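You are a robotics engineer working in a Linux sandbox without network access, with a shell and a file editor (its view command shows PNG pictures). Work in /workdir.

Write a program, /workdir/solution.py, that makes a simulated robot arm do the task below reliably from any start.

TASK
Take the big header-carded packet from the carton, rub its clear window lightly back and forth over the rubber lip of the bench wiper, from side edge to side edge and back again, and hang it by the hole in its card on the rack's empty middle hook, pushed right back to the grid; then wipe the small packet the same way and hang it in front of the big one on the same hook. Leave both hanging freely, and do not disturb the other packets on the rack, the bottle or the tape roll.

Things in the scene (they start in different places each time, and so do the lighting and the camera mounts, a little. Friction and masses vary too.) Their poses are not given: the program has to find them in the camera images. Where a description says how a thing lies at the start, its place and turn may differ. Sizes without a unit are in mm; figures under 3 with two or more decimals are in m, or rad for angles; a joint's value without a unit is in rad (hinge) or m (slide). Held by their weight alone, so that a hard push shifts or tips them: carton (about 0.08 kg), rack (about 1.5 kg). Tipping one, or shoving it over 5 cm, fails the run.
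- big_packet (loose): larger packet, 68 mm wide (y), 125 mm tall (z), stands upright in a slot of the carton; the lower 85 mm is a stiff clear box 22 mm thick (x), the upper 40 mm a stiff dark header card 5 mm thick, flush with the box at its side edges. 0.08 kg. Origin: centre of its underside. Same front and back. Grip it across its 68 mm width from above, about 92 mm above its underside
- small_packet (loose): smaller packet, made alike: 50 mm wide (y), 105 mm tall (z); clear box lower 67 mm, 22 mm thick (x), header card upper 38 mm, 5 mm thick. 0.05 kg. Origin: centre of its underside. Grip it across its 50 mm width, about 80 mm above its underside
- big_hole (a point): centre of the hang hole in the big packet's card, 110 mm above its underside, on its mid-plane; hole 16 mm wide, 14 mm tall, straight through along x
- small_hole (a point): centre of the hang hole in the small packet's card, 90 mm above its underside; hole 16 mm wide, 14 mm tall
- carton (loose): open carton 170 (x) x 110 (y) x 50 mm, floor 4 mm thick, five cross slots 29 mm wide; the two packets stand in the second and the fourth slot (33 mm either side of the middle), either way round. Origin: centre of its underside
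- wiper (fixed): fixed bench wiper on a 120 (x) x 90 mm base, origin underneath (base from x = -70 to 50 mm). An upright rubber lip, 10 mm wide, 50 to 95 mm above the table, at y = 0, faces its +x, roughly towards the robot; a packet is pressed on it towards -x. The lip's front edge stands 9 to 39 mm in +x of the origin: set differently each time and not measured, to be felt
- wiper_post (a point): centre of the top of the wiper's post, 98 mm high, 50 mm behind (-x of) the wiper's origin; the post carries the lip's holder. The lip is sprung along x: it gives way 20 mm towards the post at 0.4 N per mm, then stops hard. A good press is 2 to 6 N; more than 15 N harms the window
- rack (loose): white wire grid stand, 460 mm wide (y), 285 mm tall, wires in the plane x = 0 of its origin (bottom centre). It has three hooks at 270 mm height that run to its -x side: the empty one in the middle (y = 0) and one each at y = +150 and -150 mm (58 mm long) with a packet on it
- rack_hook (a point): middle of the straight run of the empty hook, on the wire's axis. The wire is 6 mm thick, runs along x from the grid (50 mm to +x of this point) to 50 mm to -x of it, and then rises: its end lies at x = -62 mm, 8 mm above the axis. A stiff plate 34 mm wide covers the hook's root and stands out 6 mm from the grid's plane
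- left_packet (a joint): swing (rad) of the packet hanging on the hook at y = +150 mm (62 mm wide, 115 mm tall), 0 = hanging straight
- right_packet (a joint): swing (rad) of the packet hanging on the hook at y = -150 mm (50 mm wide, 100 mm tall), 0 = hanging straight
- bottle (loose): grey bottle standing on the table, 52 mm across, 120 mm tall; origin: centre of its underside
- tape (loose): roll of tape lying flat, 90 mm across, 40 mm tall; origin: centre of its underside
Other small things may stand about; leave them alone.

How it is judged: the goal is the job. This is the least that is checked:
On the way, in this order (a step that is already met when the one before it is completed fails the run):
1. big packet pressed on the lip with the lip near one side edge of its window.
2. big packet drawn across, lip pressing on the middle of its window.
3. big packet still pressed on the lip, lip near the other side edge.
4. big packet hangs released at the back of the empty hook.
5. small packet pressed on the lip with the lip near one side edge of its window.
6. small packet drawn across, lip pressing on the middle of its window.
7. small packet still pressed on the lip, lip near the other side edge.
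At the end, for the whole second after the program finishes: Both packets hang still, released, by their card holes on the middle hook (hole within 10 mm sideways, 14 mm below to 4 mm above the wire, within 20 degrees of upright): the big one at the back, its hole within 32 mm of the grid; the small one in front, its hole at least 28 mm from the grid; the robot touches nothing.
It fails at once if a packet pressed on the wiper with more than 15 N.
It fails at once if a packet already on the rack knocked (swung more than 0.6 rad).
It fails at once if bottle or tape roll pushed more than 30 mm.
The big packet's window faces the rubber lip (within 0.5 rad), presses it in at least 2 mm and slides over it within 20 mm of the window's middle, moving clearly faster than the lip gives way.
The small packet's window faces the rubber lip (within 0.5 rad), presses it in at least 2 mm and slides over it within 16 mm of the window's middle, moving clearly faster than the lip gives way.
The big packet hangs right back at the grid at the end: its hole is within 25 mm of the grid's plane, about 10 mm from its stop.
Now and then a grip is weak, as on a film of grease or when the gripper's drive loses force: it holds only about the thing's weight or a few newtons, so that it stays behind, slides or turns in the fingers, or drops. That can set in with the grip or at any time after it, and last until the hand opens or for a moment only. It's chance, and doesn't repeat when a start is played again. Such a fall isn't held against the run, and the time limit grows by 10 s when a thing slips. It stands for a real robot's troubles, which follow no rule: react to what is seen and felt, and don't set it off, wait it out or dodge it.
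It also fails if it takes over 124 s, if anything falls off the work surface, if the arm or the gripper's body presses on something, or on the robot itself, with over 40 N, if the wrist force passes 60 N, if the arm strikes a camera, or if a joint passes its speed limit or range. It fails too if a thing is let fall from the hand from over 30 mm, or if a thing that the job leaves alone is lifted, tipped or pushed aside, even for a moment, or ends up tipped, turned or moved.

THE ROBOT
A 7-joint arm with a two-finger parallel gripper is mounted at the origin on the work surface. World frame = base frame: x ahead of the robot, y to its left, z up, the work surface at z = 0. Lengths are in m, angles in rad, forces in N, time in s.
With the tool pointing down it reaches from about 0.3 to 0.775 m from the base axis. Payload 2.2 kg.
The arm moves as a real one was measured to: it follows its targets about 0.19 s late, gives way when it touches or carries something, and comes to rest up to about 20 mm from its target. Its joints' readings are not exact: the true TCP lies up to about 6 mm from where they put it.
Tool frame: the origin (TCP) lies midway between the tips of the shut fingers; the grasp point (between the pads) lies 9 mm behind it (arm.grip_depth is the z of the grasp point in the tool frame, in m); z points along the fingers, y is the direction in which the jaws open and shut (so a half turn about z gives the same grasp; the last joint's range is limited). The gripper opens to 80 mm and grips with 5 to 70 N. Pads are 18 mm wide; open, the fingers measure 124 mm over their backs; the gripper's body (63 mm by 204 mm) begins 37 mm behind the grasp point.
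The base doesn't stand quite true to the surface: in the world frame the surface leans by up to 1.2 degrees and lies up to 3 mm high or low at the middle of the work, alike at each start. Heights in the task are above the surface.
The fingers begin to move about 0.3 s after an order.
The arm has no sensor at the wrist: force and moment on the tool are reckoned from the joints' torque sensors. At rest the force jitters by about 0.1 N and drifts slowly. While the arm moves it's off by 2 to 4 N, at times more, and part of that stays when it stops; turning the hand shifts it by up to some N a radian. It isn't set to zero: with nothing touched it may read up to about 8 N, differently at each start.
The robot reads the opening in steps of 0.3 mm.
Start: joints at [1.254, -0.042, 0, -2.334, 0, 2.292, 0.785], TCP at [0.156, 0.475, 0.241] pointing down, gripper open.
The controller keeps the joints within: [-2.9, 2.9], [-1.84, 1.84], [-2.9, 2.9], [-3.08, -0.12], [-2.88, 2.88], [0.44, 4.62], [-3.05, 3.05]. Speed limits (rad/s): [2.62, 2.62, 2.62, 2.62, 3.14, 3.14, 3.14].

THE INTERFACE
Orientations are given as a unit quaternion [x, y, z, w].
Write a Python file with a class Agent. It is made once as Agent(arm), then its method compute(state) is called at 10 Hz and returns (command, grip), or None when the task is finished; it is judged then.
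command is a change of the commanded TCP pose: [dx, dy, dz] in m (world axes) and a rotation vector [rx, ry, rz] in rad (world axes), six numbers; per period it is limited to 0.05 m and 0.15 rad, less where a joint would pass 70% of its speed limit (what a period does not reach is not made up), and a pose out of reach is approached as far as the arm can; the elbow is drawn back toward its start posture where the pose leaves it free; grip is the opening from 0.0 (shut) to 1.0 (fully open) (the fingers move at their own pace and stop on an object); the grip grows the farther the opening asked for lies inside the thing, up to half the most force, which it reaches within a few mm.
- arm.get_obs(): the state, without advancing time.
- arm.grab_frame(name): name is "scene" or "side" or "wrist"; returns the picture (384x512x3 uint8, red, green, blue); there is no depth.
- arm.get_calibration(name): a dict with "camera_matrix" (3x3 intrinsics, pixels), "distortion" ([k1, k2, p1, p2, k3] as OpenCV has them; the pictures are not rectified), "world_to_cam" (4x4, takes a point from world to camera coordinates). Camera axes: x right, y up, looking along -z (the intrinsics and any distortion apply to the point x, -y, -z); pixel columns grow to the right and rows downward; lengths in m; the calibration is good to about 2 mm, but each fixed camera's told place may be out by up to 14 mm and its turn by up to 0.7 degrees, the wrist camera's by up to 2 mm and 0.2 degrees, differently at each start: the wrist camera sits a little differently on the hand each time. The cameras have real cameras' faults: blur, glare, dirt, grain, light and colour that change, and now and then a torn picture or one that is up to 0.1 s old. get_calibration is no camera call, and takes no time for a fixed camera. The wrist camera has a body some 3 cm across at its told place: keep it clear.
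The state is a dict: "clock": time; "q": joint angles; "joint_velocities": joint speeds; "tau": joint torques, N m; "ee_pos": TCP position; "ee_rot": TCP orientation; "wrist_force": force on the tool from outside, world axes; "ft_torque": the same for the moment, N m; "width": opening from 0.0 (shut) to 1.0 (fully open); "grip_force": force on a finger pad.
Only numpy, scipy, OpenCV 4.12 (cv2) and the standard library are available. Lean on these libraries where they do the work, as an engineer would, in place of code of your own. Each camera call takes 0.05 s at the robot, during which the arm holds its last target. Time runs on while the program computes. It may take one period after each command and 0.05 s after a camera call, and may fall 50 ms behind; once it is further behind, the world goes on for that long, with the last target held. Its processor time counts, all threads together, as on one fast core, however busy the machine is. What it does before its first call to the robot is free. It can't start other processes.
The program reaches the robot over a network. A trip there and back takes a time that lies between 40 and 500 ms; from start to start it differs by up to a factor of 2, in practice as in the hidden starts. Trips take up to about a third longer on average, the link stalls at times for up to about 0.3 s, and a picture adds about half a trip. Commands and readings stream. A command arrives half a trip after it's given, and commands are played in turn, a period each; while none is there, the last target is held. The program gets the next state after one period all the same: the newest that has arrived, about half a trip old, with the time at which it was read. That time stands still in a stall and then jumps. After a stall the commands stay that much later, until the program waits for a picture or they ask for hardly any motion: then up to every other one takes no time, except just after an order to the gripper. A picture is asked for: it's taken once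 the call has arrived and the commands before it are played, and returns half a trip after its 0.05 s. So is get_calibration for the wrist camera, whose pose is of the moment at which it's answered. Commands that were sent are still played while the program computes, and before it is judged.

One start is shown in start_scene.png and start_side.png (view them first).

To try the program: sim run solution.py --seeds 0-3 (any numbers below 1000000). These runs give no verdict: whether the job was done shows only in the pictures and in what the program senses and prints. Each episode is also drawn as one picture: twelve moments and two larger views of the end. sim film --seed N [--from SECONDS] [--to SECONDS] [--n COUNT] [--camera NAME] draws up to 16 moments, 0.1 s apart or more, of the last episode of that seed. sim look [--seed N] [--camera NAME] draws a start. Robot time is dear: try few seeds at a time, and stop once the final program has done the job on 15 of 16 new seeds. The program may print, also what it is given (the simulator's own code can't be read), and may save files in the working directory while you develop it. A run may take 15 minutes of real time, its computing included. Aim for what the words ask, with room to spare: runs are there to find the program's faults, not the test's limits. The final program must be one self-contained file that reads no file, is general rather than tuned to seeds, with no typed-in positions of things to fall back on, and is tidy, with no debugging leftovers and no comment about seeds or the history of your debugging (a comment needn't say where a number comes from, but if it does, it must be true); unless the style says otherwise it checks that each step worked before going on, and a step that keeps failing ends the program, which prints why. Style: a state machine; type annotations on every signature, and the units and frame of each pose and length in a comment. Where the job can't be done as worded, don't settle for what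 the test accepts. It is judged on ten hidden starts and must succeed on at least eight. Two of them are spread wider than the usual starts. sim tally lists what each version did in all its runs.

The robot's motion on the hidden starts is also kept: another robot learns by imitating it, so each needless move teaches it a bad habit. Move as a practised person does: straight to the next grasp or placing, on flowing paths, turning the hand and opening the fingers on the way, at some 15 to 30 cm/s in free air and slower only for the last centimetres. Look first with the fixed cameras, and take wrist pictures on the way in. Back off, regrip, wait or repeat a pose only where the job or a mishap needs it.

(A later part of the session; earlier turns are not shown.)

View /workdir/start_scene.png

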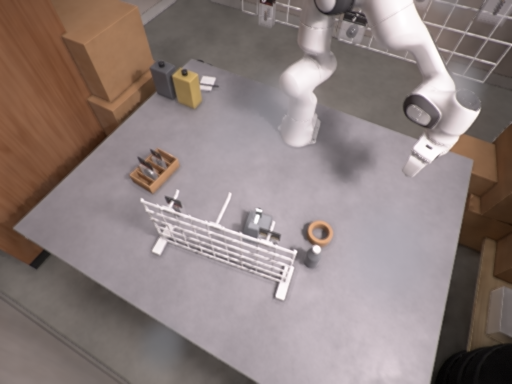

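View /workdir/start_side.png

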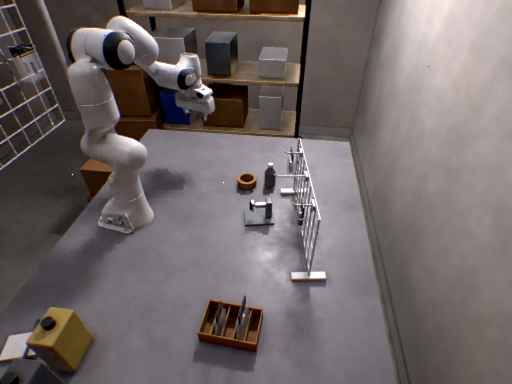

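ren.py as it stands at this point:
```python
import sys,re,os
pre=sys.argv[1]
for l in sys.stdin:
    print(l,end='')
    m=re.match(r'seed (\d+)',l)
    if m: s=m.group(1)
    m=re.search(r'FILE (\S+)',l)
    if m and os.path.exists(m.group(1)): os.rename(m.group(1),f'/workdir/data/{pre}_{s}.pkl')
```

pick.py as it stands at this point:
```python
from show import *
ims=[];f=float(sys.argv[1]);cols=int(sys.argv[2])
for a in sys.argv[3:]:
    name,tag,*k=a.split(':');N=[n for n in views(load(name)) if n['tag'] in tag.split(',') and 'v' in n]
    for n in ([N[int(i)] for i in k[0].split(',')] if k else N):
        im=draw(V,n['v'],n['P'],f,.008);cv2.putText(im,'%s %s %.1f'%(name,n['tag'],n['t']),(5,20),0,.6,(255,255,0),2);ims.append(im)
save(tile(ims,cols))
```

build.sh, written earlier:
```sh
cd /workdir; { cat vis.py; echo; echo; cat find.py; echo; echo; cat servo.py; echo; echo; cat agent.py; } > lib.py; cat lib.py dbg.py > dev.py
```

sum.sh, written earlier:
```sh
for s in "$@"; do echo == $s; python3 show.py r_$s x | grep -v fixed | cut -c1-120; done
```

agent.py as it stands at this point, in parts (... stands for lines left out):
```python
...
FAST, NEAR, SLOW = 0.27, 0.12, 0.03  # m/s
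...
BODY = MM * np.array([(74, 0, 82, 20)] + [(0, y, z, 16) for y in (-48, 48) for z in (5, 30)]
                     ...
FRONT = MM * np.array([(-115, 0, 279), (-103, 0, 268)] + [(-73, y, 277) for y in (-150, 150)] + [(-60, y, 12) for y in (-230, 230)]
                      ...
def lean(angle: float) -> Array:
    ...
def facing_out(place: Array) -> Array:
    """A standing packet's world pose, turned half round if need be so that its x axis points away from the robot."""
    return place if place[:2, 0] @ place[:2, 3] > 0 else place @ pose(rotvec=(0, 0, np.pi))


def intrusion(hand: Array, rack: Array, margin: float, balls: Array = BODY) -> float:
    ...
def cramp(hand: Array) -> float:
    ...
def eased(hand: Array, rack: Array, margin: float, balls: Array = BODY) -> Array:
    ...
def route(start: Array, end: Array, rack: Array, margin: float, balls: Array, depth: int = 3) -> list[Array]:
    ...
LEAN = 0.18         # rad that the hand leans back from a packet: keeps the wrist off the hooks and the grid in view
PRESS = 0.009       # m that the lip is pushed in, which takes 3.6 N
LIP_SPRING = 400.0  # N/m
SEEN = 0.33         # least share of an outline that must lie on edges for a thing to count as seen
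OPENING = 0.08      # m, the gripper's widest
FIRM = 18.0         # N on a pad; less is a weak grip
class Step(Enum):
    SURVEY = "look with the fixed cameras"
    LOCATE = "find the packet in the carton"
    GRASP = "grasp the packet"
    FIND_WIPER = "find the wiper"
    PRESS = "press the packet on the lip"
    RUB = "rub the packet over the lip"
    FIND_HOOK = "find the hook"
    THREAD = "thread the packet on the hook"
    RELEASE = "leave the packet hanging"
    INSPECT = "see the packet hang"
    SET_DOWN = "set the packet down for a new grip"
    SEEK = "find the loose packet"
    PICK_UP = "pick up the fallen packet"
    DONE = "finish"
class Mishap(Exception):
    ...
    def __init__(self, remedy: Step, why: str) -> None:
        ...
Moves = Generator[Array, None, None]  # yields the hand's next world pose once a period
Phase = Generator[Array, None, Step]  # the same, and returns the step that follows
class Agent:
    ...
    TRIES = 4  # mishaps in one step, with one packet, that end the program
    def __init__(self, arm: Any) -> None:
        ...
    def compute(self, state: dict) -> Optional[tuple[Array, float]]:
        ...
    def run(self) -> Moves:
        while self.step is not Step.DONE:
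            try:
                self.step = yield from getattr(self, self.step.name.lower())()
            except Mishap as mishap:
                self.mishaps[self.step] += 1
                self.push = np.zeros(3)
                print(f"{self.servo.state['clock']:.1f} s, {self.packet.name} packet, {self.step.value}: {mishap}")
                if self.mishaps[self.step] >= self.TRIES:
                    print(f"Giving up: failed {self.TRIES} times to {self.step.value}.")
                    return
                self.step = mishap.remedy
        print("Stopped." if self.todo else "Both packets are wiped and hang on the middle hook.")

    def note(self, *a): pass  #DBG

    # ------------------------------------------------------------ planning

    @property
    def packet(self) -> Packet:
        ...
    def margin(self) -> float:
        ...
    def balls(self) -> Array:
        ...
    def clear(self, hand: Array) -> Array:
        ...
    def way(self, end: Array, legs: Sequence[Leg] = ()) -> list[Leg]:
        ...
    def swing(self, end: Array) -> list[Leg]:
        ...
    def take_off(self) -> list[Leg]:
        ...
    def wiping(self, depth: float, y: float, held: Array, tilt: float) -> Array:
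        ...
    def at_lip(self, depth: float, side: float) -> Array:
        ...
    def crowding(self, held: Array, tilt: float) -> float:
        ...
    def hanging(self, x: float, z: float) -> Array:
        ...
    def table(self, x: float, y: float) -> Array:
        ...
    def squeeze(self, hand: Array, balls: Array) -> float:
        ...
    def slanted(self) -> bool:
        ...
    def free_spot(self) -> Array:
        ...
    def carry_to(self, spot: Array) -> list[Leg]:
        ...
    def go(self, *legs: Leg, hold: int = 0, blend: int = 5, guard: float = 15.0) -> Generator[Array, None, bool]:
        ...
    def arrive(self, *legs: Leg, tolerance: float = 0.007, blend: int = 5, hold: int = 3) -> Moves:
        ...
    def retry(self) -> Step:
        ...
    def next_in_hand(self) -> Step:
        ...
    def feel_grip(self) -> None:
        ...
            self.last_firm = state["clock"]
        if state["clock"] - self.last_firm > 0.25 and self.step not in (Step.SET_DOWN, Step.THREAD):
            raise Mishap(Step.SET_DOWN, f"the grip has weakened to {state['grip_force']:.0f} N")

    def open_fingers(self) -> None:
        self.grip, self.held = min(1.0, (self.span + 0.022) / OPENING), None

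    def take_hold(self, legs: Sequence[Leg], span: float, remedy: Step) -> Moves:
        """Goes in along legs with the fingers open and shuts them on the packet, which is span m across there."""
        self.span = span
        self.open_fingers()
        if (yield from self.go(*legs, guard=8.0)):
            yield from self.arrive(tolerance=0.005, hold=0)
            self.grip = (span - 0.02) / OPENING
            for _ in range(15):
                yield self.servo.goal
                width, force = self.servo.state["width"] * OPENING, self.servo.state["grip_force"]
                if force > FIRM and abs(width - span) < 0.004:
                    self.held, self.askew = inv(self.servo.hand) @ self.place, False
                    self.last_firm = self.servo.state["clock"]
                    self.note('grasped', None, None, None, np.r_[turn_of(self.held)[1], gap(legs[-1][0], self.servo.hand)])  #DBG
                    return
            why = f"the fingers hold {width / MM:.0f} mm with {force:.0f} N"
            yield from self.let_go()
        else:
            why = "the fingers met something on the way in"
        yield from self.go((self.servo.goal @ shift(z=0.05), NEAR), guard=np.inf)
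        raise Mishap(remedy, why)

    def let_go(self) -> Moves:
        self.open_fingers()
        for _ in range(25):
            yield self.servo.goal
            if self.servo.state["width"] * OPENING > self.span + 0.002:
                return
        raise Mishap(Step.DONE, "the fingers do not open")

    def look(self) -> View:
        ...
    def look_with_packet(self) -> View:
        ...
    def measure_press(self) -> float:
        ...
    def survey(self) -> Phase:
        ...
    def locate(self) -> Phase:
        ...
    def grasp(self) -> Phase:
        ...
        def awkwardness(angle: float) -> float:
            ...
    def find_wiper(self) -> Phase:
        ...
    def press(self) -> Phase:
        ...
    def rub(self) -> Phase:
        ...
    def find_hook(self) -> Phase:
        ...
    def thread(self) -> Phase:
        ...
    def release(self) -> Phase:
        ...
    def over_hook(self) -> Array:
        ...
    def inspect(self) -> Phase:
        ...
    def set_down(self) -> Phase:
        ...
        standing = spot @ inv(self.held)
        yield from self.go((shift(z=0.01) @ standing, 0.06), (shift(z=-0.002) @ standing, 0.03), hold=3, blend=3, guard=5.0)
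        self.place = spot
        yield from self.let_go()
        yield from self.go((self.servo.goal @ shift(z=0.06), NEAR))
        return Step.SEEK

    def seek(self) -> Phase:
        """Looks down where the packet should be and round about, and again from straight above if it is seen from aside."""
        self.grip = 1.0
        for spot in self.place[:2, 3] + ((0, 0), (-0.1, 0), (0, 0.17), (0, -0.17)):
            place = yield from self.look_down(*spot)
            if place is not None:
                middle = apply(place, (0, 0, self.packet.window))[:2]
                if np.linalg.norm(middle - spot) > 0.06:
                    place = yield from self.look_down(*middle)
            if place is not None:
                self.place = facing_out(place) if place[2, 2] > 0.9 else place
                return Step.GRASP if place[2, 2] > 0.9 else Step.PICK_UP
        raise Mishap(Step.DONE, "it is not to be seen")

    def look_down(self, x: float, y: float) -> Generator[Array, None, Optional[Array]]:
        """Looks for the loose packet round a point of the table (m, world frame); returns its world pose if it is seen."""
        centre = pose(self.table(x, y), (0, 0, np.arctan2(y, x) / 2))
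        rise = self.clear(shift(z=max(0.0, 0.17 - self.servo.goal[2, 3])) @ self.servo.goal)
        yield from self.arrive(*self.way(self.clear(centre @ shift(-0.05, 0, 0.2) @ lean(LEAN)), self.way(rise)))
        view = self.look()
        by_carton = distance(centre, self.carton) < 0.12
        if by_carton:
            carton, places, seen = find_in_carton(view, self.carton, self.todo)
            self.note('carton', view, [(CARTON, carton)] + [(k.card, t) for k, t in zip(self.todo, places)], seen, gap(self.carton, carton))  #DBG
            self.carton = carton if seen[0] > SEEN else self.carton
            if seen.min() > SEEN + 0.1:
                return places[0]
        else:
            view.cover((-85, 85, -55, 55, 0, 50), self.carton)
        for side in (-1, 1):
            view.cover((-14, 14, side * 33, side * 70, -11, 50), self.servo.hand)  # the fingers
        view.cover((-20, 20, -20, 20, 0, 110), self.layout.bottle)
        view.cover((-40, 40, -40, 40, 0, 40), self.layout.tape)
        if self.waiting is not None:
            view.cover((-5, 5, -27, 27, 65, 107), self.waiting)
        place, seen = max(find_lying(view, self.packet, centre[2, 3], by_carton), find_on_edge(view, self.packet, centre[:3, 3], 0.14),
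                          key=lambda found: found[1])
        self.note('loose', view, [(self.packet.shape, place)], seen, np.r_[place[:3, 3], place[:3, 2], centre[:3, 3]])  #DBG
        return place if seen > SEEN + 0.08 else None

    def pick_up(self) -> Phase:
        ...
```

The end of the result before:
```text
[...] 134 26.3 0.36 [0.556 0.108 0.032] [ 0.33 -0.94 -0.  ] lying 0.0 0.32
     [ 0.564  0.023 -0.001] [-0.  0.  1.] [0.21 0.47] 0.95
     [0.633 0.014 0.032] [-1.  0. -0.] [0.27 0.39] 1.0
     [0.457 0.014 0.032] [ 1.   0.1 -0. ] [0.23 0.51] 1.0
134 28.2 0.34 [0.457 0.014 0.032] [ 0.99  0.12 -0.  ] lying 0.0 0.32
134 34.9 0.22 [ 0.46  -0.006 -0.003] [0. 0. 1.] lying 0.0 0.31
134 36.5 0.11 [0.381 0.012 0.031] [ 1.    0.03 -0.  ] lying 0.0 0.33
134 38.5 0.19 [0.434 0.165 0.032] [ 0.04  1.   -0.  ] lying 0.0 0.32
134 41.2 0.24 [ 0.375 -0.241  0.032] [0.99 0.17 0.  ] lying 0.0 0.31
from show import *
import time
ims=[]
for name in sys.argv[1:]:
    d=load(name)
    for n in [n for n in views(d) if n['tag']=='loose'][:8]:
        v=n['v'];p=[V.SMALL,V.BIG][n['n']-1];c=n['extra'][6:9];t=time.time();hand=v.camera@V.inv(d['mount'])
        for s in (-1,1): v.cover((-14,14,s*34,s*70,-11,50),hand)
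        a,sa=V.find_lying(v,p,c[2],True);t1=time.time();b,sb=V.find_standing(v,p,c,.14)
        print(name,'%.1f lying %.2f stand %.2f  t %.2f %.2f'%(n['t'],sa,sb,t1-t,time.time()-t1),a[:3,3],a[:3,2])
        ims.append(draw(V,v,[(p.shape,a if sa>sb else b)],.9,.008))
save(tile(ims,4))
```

```bash
cd /workdir && sed -i '/#DBG/d' find.py && python3 - <<'E'
import os;os.chdir('/workdir')
def rep(a,b,n=1):
    global s
    assert s.count(a)>=1,a
    s=s.replace(a,b) if n==0 else s.replace(a,b,n)
def cut(a,b,new):
    global s
    i=s.index(a); j=s.index(b,i) if b else len(s)
    s=s[:i]+new+s[j:]
s=open('agent.py').read()
cut('    def seek(self)','    def look_down(','''    def seek(self) -> Phase:
        """Looks down where the packet should be and round about, and again from its viewpoint if it is seen elsewhere."""
        self.grip = 1.0
        for spot in self.viewpoint(self.place) + ((0, 0), (0.13, 0), (0.06, 0.17), (0.06, -0.17), (-0.08, 0)):
            place = yield from self.look_down(*spot)
            if place is not None and np.linalg.norm(self.viewpoint(place) - spot) > 0.035:
                place = yield from self.look_down(*self.viewpoint(place))
            if place is not None:
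                self.place = facing_out(place) if place[2, 2] > 0.9 else place
                return Step.GRASP if place[2, 2] > 0.9 else Step.PICK_UP
        raise Mishap(Step.DONE, "it is not to be seen")

    def viewpoint(self, place: Array) -> Array:
        """The x and y (m, world frame) from above which the card's face shows on a packet at this world pose."""
        if distance(place, self.carton) < 0.09:
            return self.carton[:2, 3]
        return apply(facing_out(place), (-0.055, 0, self.packet.window))[:2]

''')
rep('''"""A standing packet's world pose, turned''','''"""A packet's world pose, turned''')
open('agent.py','w').write(s)
E
sh build.sh; . ./mk.sh
mk fa.py "[(2,'FIND_WIPER',16,'drop'),(1,'PRESS',3,'grease')]"
mk fb.py "[(2,'RUB',12,'drop'),(1,'FIND_WIPER',15,'drop')]"
(sim run fa.py --seeds 35 | python3 ren.py r | grep -v -e FILE -e printed -e drawn) ; (sim run fb.py --seeds 36 | python3 ren.py r | grep -v -e FILE -e printed -e drawn); sh sum.sh 35 36 | grep -e == -e loose -e plan -e grasped -e hung; python3 pick.py 1 4 r_35:loose r_36:loose
```

View /workdir/m.png

```text
seed 35: ran (23.92 s, 2.07 s of it while the program computed)
  peaks (forces smoothed over 0.04 s; joint_speed as a share of its limit): {'wrist_N': 1.39, 'joint_speed': 0.28}
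    7.4 s, big packet, find the wiper: the grip has weakened to 2 N
       7.4 SET_DOWN
    8.2 s, big packet, set the packet down for a new grip: it slipped out of the fingers
       8.2 SEEK
       9.3 GRASP
       12.7 FIND_WIPER
    INJECT drop 14.3
    15.7 s, big packet, find the wiper: it slipped out of the fingers
       15.1 SEEK
    22.0 s, big packet, pick up the fallen packet: it lies too near other things to be gripped
    Stopped.
1 run
seed 36: ran (86.88 s, 4.99 s of it while the program computed)
  peaks (forces smoothed over 0.04 s; joint_speed as a share of its limit): {'wrist_N': 10.6, 'joint_speed': 0.7}
    INJECT drop 16.7
    17.4 s, big packet, rub the packet over the lip: the grip has weakened to 0 N
       17.4 SET_DOWN
    17.7 s, big packet, set the packet down for a new grip: it slipped out of the fingers
       17.7 SEEK
       22.7 PICK_UP
       28.6 SET_DOWN
       36.3 SEEK
       38.8 GRASP
       43.0 FIND_WIPER
       45.8 PRESS
       49.3 RUB
       52.9 FIND_HOOK
       56.9 THREAD
       59.9 RELEASE
    INJECT drop 72.0
    72.7 s, small packet, find the wiper: the grip has weakened to 0 N
       72.7 SET_DOWN
    73.0 s, small packet, set the packet down for a new grip: it slipped out of the fingers
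       73.0 SEEK
    85.1 s, small packet, find the loose packet: it is not to be seen
    Stopped.
1 run
== 35
  7.0 grasped  [217.6   1.7   0.3  -0.9  -4.1   0.8  -6.3]
 12.7 grasped  [220.7   2.7   0.5  -1.9  -2.1  -1.8   1.4]
 17.5 loose sup [0.24] [ 480.3   44.7    0.6    3.5    3.5 1000.   411.7   43.4    0.6]
 19.8 loose sup [0.54] [ 457.8  -24.4    7.3  925.8 -378.     0.6  541.7   43.4    0.4]
 22.0 loose sup [0.64] [ 457.9  -23.4    6.5  924.7 -380.6    1.4  536.5  -56.5    0.1]
 22.0 plan  [130.2  88.4 103.6  87.5  87.6]
== 36
  9.0 grasped  [297.9   0.5  -1.   -1.3   0.5   2.2   2.4]
 21.3 loose sup [0.62] [ 468.2   41.2    7.4 -996.6   81.9    3.2  451.3   49.8   -5.6]
 23.0 loose sup [0.64] [ 469.3   41.8    9.5 -996.2   86.9   -0.7  383.3   48.2   -6.5]
 23.0 plan  [ 17.3  48.2  47.8 852.2   0. ]
 27.8 grasped  [-877.2    1.1    2.7   -0.1   -0.5    5.8    4.9]
 39.1 loose sup [0.65] [ 407.9  162.2   -2.3    0.6   -3.  1000.   372.5  112.4   -6.7]
 43.0 grasped  [290.2   1.4   1.3  -1.8  -5.7   9.7 -10.6]
 65.0 hungrack sup [0.66] [ 0.9 -0.3 -0.4 -0.   1.8  1.2]
 65.0 hung sup [0.77] [-17.8   0.4 264.   -5.5  -1.    1.5]
 70.5 grasped  [300.6   0.7  -0.8   0.1   1.7  -0.2   2.6]
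 74.6 loose sup [0.31] [ 456.1  -72.5   -5.5   -0.6   -0.6 1000.   414.4 -159.6   -5.7]
 76.4 loose sup [0.31] [ 590.7  -73.3   22.1  200.4  979.7   -0.1  544.4 -159.6   -3.7]
 78.6 loose sup [0.41] [473.5 -76.   19.6 153.9 988.1   0.  474.4  10.4  -4.9]
 80.1 loose sup [0.28] [ 493.4  -47.4   18.6 -113.1  993.6   -1.2  429.5   -1.3   -5.6]
 82.7 loose sup [0.17] [ 431.9 -355.8   -4.2   -0.4   -0.7 1000.   474.4 -329.6   -4.6]
 85.1 loose sup [0.31] [ 493.     2.9   18.2 -375.3 -926.9   -0.8  334.4 -159.6   -6.7]
```

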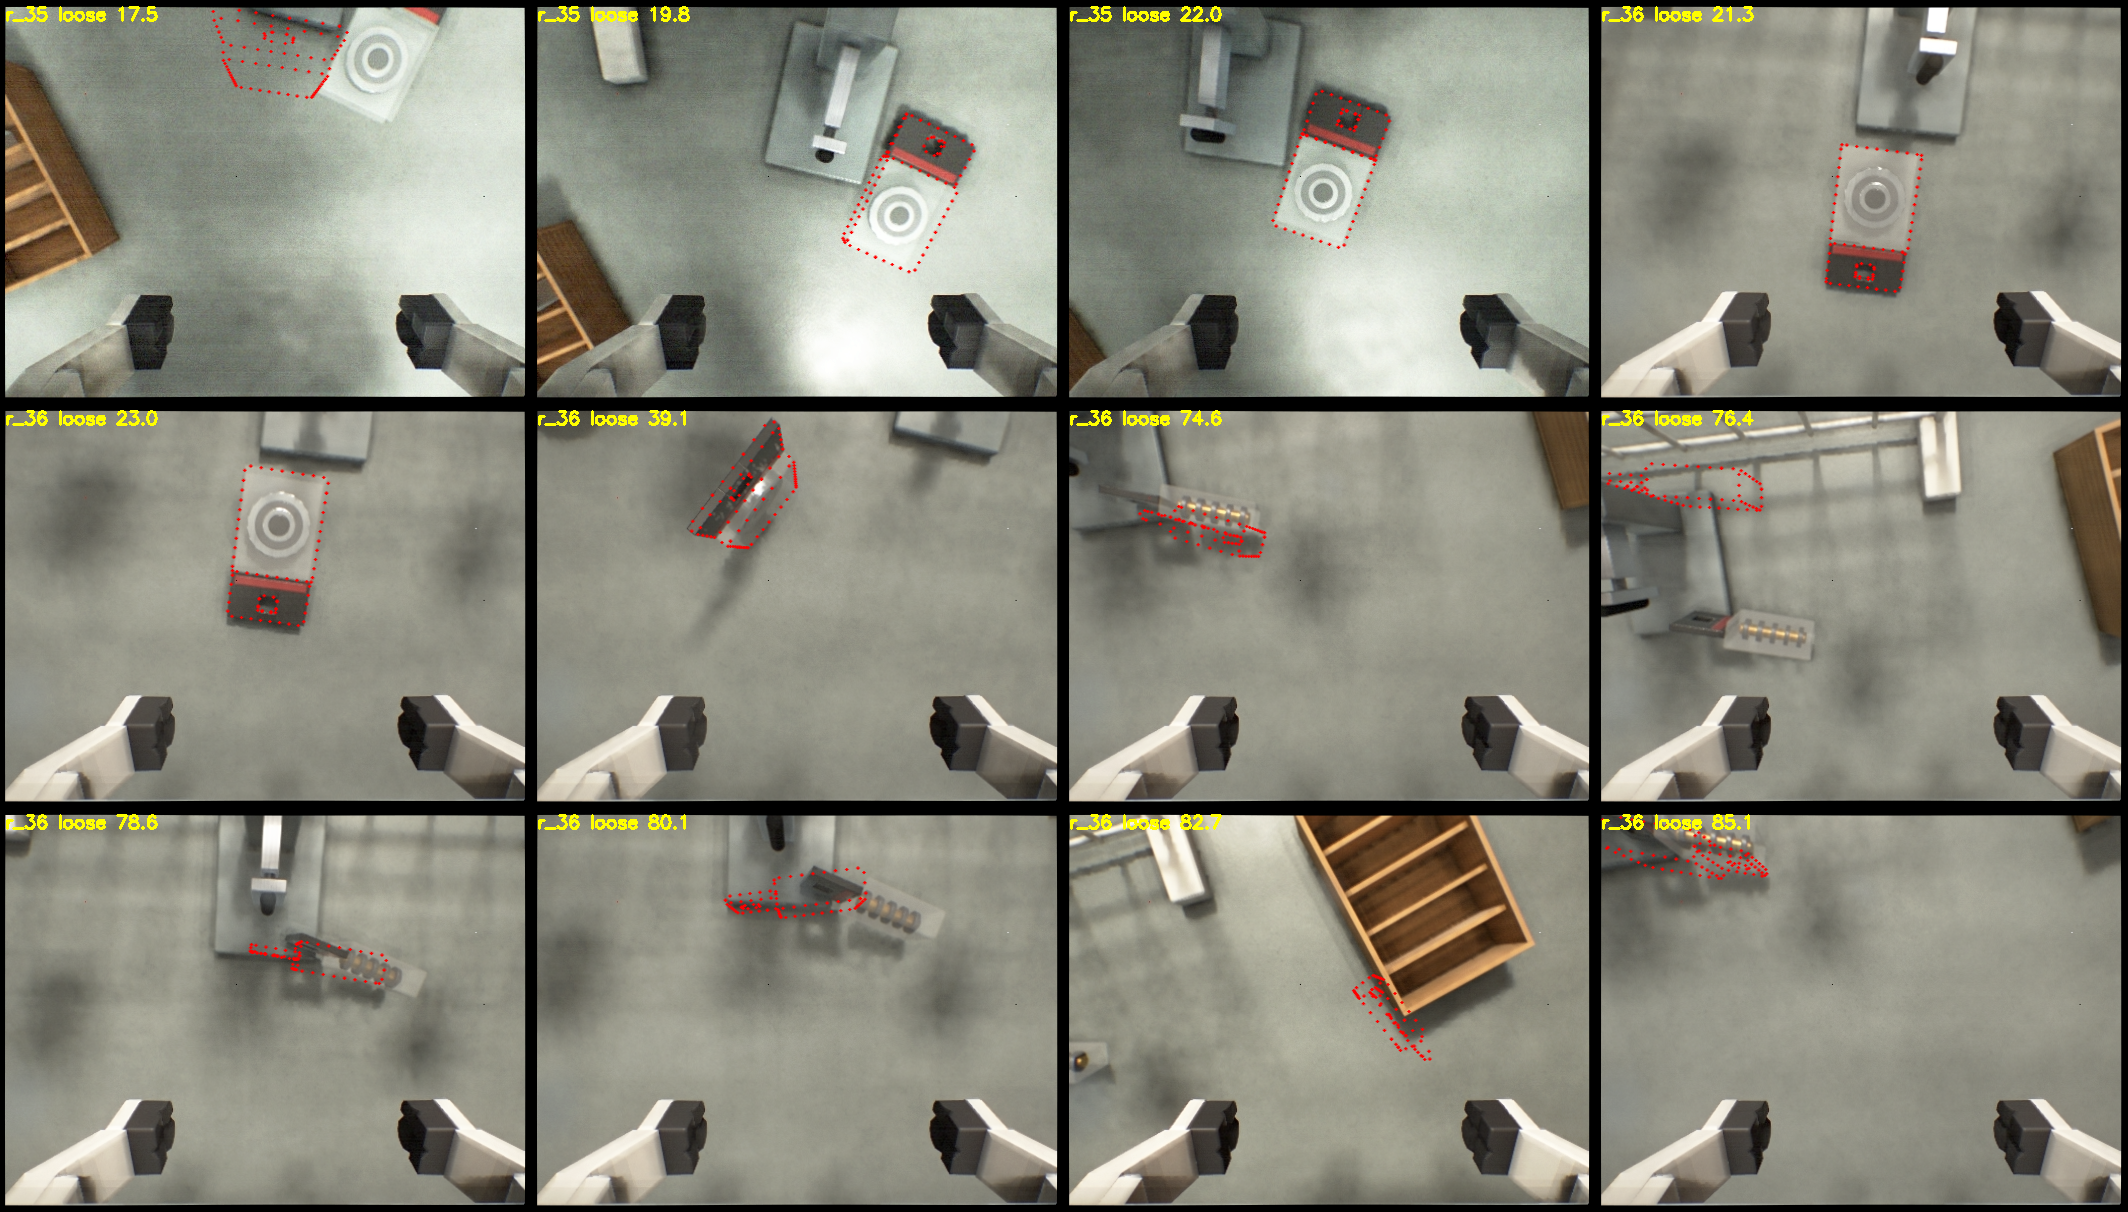

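```bash
cd /workdir && python3 - <<'E'
import os;os.chdir('/workdir')
def rep(a,b,n=1):
    global s
    assert s.count(a)>=1,a
    s=s.replace(a,b) if n==0 else s.replace(a,b,n)
def cut(a,b,new):
    global s
    i=s.index(a); j=s.index(b,i) if b else len(s)
    s=s[:i]+new+s[j:]
s=open('agent.py').read()
rep('''        return apply(facing_out(place), (-0.055, 0, self.packet.window))[:2]''','''        aside = 0.055 if place[2, 3] < 0.045 else 0.0  # m; one lost in the air may have landed any way
        return apply(facing_out(place), (-aside, 0, self.packet.window))[:2]''')
cut('    def take_hold(','    def let_go(','''    def close_fingers(self) -> Generator[Array, None, bool]:
        """Shuts the fingers, and opens them again unless they grip the packet firmly; returns whether they met it."""
        self.grip, met = (self.span - 0.02) / OPENING, np.inf
        for _ in range(18):
            yield self.servo.goal
            state = self.servo.state
            if abs(state["width"] * OPENING - self.span) < 0.004:
                if state["grip_force"] > FIRM:
                    self.held, self.askew, self.last_firm = inv(self.servo.hand) @ self.place, False, state["clock"]
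                    return True
                met = min(met, state["clock"])
                if state["clock"] - met > 0.4:
                    break
        self.report(f"the fingers hold {state['width'] * OPENING / MM:.0f} mm with {state['grip_force']:.0f} N")
        yield from self.let_go()
        return abs(state["width"] * OPENING - self.span) < 0.004

    def take_hold(self, legs: Sequence[Leg], span: float, remedy: Step) -> Moves:
        """Goes in along legs with the fingers open and shuts them on the packet, which is span m across there."""
        self.span = span
        self.open_fingers()
        why = "the fingers met something on the way in"
        if (yield from self.go(*legs, guard=8.0)):
            yield from self.arrive(tolerance=0.005, hold=0)
            if (yield from self.close_fingers()) and self.held is None:
                yield from self.close_fingers()
            if self.held is not None:
                self.note('grasped', None, None, None, np.r_[turn_of(self.held)[1], gap(legs[-1][0], self.servo.hand)])  #DBG
                return
            why = "there is no firm grip"
        yield from self.go((self.servo.goal @ shift(z=0.05), NEAR), guard=np.inf)
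        raise Mishap(remedy, why)

''')
rep('''                print(f"{self.servo.state['clock']:.1f} s, {self.packet.name} packet, {self.step.value}: {mishap}")
''','''                self.report(str(mishap))
''')
rep('''    def note(self''','''    def report(self, trouble: str) -> None:
        print(f"{self.servo.state['clock']:.1f} s, {self.packet.name} packet, {self.step.value}: {trouble}")

    def note(self''')
open('agent.py','w').write(s)
E
sh build.sh; cat t_coarse.py
```

```text
import os;os.environ['OPENBLAS_NUM_THREADS']='1'
from draw import *
import lib as V,time,sys,glob
cv2.setNumThreads(1)
truth={0:(.508,.082),1:(.588,-.148),2:(.454,.024),3:(.554,-.12),4:(.598,.086),5:(.478,.164),6:(.49,.052),7:(.548,.02),8:(.456,-.118),9:(.448,.05),10:(.46,.05),11:(.462,-.022),12:(.454,.14),13:(.58,.01),14:(.52,-.006),15:(.484,.056),16:(.456,-.032),17:(.538,-.112),18:(.554,.004),19:(.56,.034),20:(.6,-.072),21:(.526,.078),22:(.552,-.102),23:(.578,-.104),24:(.49,.026),25:(.608,-.144),26:(.49,.04),27:(.458,.056),28:(.49,.13),29:(.436,-.052),30:(.545,.05),31:(.59,0)}
def one(a):
    s,src=a;vs=[]
    if src=='fix':
        d=load(f'fix_{s}')
        for n in ('scene','side'): L=V.Lens(d[n+'_c']);vs.append(V.View(d[n],L,L.pose))
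    else:
        import show;vs=[n['v'] for n in show.views(load(f'{src}_{s}'))[:2]]
    t=time.process_time();lay=V.find_layout(vs);w=lay.wipers;t=time.process_time()-t
    e=[np.linalg.norm(k[:2,3]-truth[s]) for k in w];P=[(V.WIPER,k) for k in w[:2]]+[(V.TAPE,lay.tape),(V.BOTTLE,lay.bottle)]
    im=np.hstack([draw(V,vs[0],P,2,.012)[280:680,300:800],draw(V,vs[1],P,2,.012)[280:680,380:780]]);cv2.putText(im,str(s),(5,20),0,.6,(255,255,0),2)
    return s,src,t,np.round(e,3),im,getattr(V,'DBG',0)
import multiprocessing as mp
R=mp.Pool(4).map(one,[(s,'fix') for s in range(32)]+[(s,'r') for s in (28,30,31,13,14,25,22,5,6)]+[(s,'c') for s in (1,3,4,11,12)])
for r in R:print(*r[:2],'%.2f'%r[2],r[3][:2],*r[5],'BAD' if r[3][0]>.035 else '')
B=[r[4] for r in R if r[3][0]>.035]
if B: save(tile(B[:8],2))
```

```bash
cd /workdir && sed -i "s/getattr(V,'DBG',0)/[np.round([k[0,3],k[1,3],V.yaw_of(k)],2) for k in (lay.rack,lay.carton,V.inv(lay.rack)@w[0])]/" t_coarse.py && python3 t_coarse.py
```

```text
0 fix 0.42 [0.004 0.042] [ 0.67 -0.04 -0.  ] [ 0.47 -0.38  0.2 ] [-0.16  0.12  0.12] 
1 fix 0.39 [0.011 0.039] [ 0.7  -0.01  0.12] [0.54 0.33 0.1 ] [-0.12 -0.11 -0.12] 
2 fix 0.39 [0.003 0.124] [ 0.64 -0.12 -0.12] [ 0.44 -0.27 -0.2 ] [-0.2   0.12 -0.12] 
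3 fix 0.41 [0.004 0.069] [0.67 0.02 0.03] [ 0.47  0.25 -0.4 ] [-0.12 -0.13 -0.03] 
4 fix 0.40 [0.004 0.296] [ 0.71 -0.05 -0.12] [ 0.51 -0.37 -0.1 ] [-0.13  0.13  0.12] 
5 fix 0.40 [0.003 0.046] [ 0.65  0.   -0.06] [ 0.45 -0.37 -0.4 ] [-0.18  0.15 -0.06] 
6 fix 0.40 [0.002 0.043] [ 0.65  0.08 -0.03] [0.46 0.34 0.1 ] [-0.16 -0.03  0.27] 
7 fix 0.39 [0.01  0.069] [ 0.67  0.11 -0.09] [ 0.47 -0.18  0.4 ] [-0.12 -0.09 -0.03] 
8 fix 0.40 [0.004 0.058] [0.69 0.   0.09] [ 0.43  0.16 -0.3 ] [-0.24 -0.09 -0.33] 
9 fix 0.41 [0.005 0.086] [ 0.66 -0.13  0.09] [0.35 0.4  0.6 ] [-0.19  0.2  -0.33] 
10 fix 0.39 [0.003 0.07 ] [ 0.63 -0.03 -0.09] [ 0.42  0.25 -0.  ] [-0.18  0.07 -0.03] 
11 fix 0.39 [0.004 0.136] [ 0.6   0.04 -0.15] [ 0.37  0.37 -0.  ] [-0.13 -0.09  0.15] 
12 fix 0.40 [0.003 0.043] [ 0.61  0.13 -0.09] [ 0.34  0.38 -0.  ] [-0.15 -0.01  0.21] 
13 fix 0.40 [0.009 0.099] [ 0.69  0.03 -0.09] [ 0.47 -0.24 -0.4 ] [-0.1  -0.02  0.33] 
14 fix 0.40 [0.008 0.08 ] [0.63 0.06 0.12] [0.53 0.41 0.2 ] [-0.11 -0.06 -0.36] 
15 fix 0.40 [0.008 0.035] [ 0.65 -0.02 -0.15] [ 0.42 -0.34 -0.3 ] [-0.18  0.05  0.39] 
16 fix 0.40 [0.004 0.108] [ 0.63 -0.07 -0.03] [ 0.41 -0.43  0.1 ] [-0.18  0.04  0.03] 
17 fix 0.40 [0.003 0.052] [ 0.71 -0.01 -0.03] [0.4  0.36 0.2 ] [-0.17 -0.11  0.15] 
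18 fix 0.39 [0.006 0.043] [ 0.68  0.05 -0.12] [0.39 0.44 0.4 ] [-0.12 -0.07  0.36] 
19 fix 0.40 [0.002] [ 0.7   0.08 -0.12] [ 0.55 -0.27  0.2 ] [-0.13 -0.06  0.12] 
20 fix 0.40 [0.012 0.336] [ 0.71  0.04 -0.  ] [ 0.41 -0.4   0.1 ] [-0.12 -0.11 -0.  ] 
21 fix 0.40 [0.001 0.084] [ 0.66 -0.09 -0.12] [ 0.5  -0.19 -0.2 ] [-0.15  0.15  0.24] 
22 fix 0.40 [0.003 0.25 ] [ 0.68 -0.06  0.06] [0.36 0.27 0.2 ] [-0.13 -0.03 -0.3 ] 
23 fix 0.41 [0.003 0.044] [ 0.7  -0.09 -0.12] [ 0.53  0.28 -0.3 ] [-0.12 -0.03 -0.  ] 
24 fix 0.41 [0.02  0.111] [ 0.67 -0.05 -0.  ] [0.37 0.3  0.1 ] [-0.19  0.09 -0.12] 
25 fix 0.40 [0.021 0.048] [ 0.71 -0.05 -0.06] [ 0.52 -0.42 -0.  ] [-0.1  -0.08  0.3 ] 
26 fix 0.40 [0.   0.04] [ 0.66 -0.09  0.06] [ 0.46  0.29 -0.2 ] [-0.16  0.14 -0.18] 
27 fix 0.41 [0.004 0.151] [ 0.62 -0.03 -0.06] [ 0.37  0.41 -0.  ] [-0.17  0.08  0.06] 
28 fix 0.40 [0.    0.053] [ 0.61  0.1  -0.15] [ 0.42 -0.38  0.1 ] [-0.12  0.01  0.39] 
29 fix 0.39 [0.006 0.038] [ 0.63  0.11 -0.06] [0.38 0.33 0.2 ] [-0.19 -0.18  0.18] 
30 fix 0.41 [0.015 0.273] [ 0.67 -0.03  0.03] [ 0.43  0.24 -0.3 ] [-0.13  0.07  0.21] 
31 fix 0.39 [0.02  0.042] [ 0.71 -0.09 -0.  ] [ 0.35  0.25 -0.  ] [-0.14  0.09  0.36] 
28 r 0.39 [0.    0.053] [ 0.61  0.1  -0.15] [ 0.42 -0.38  0.1 ] [-0.12  0.01  0.39] 
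30 r 0.40 [0.015 0.273] [ 0.67 -0.03  0.03] [ 0.43  0.24 -0.3 ] [-0.13  0.07  0.21] 
31 r 0.40 [0.02  0.042] [ 0.71 -0.09 -0.  ] [ 0.35  0.25 -0.  ] [-0.14  0.09  0.36] 
13 r 0.39 [0.009 0.099] [ 0.69  0.03 -0.09] [ 0.47 -0.24 -0.4 ] [-0.1  -0.02  0.33] 
14 r 0.41 [0.008 0.08 ] [0.63 0.06 0.12] [0.53 0.41 0.2 ] [-0.11 -0.06 -0.36] 
25 r 0.40 [0.021 0.048] [ 0.71 -0.05 -0.06] [ 0.52 -0.42 -0.  ] [-0.1  -0.08  0.3 ] 
22 r 0.40 [0.003 0.25 ] [ 0.68 -0.06  0.06] [0.36 0.27 0.2 ] [-0.13 -0.03 -0.3 ] 
5 r 0.40 [0.003 0.046] [ 0.65  0.   -0.06] [ 0.45 -0.37 -0.4 ] [-0.18  0.15 -0.06] 
6 r 0.40 [0.002 0.043] [ 0.65  0.08 -0.03] [0.46 0.34 0.1 ] [-0.16 -0.03  0.27] 
1 c 0.39 [0.011 0.039] [ 0.7  -0.01  0.12] [0.54 0.33 0.1 ] [-0.12 -0.11 -0.12] 
3 c 0.39 [0.004 0.069] [0.67 0.02 0.03] [ 0.47  0.25 -0.4 ] [-0.12 -0.13 -0.03] 
4 c 0.40 [0.004 0.296] [ 0.71 -0.05 -0.12] [ 0.51 -0.37 -0.1 ] [-0.13  0.13  0.12] 
11 c 0.39 [0.004 0.136] [ 0.6   0.04 -0.15] [ 0.37  0.37 -0.  ] [-0.13 -0.09  0.15] 
12 c 0.39 [0.003 0.043] [ 0.61  0.13 -0.09] [ 0.34  0.38 -0.  ] [-0.15 -0.01  0.21]
```

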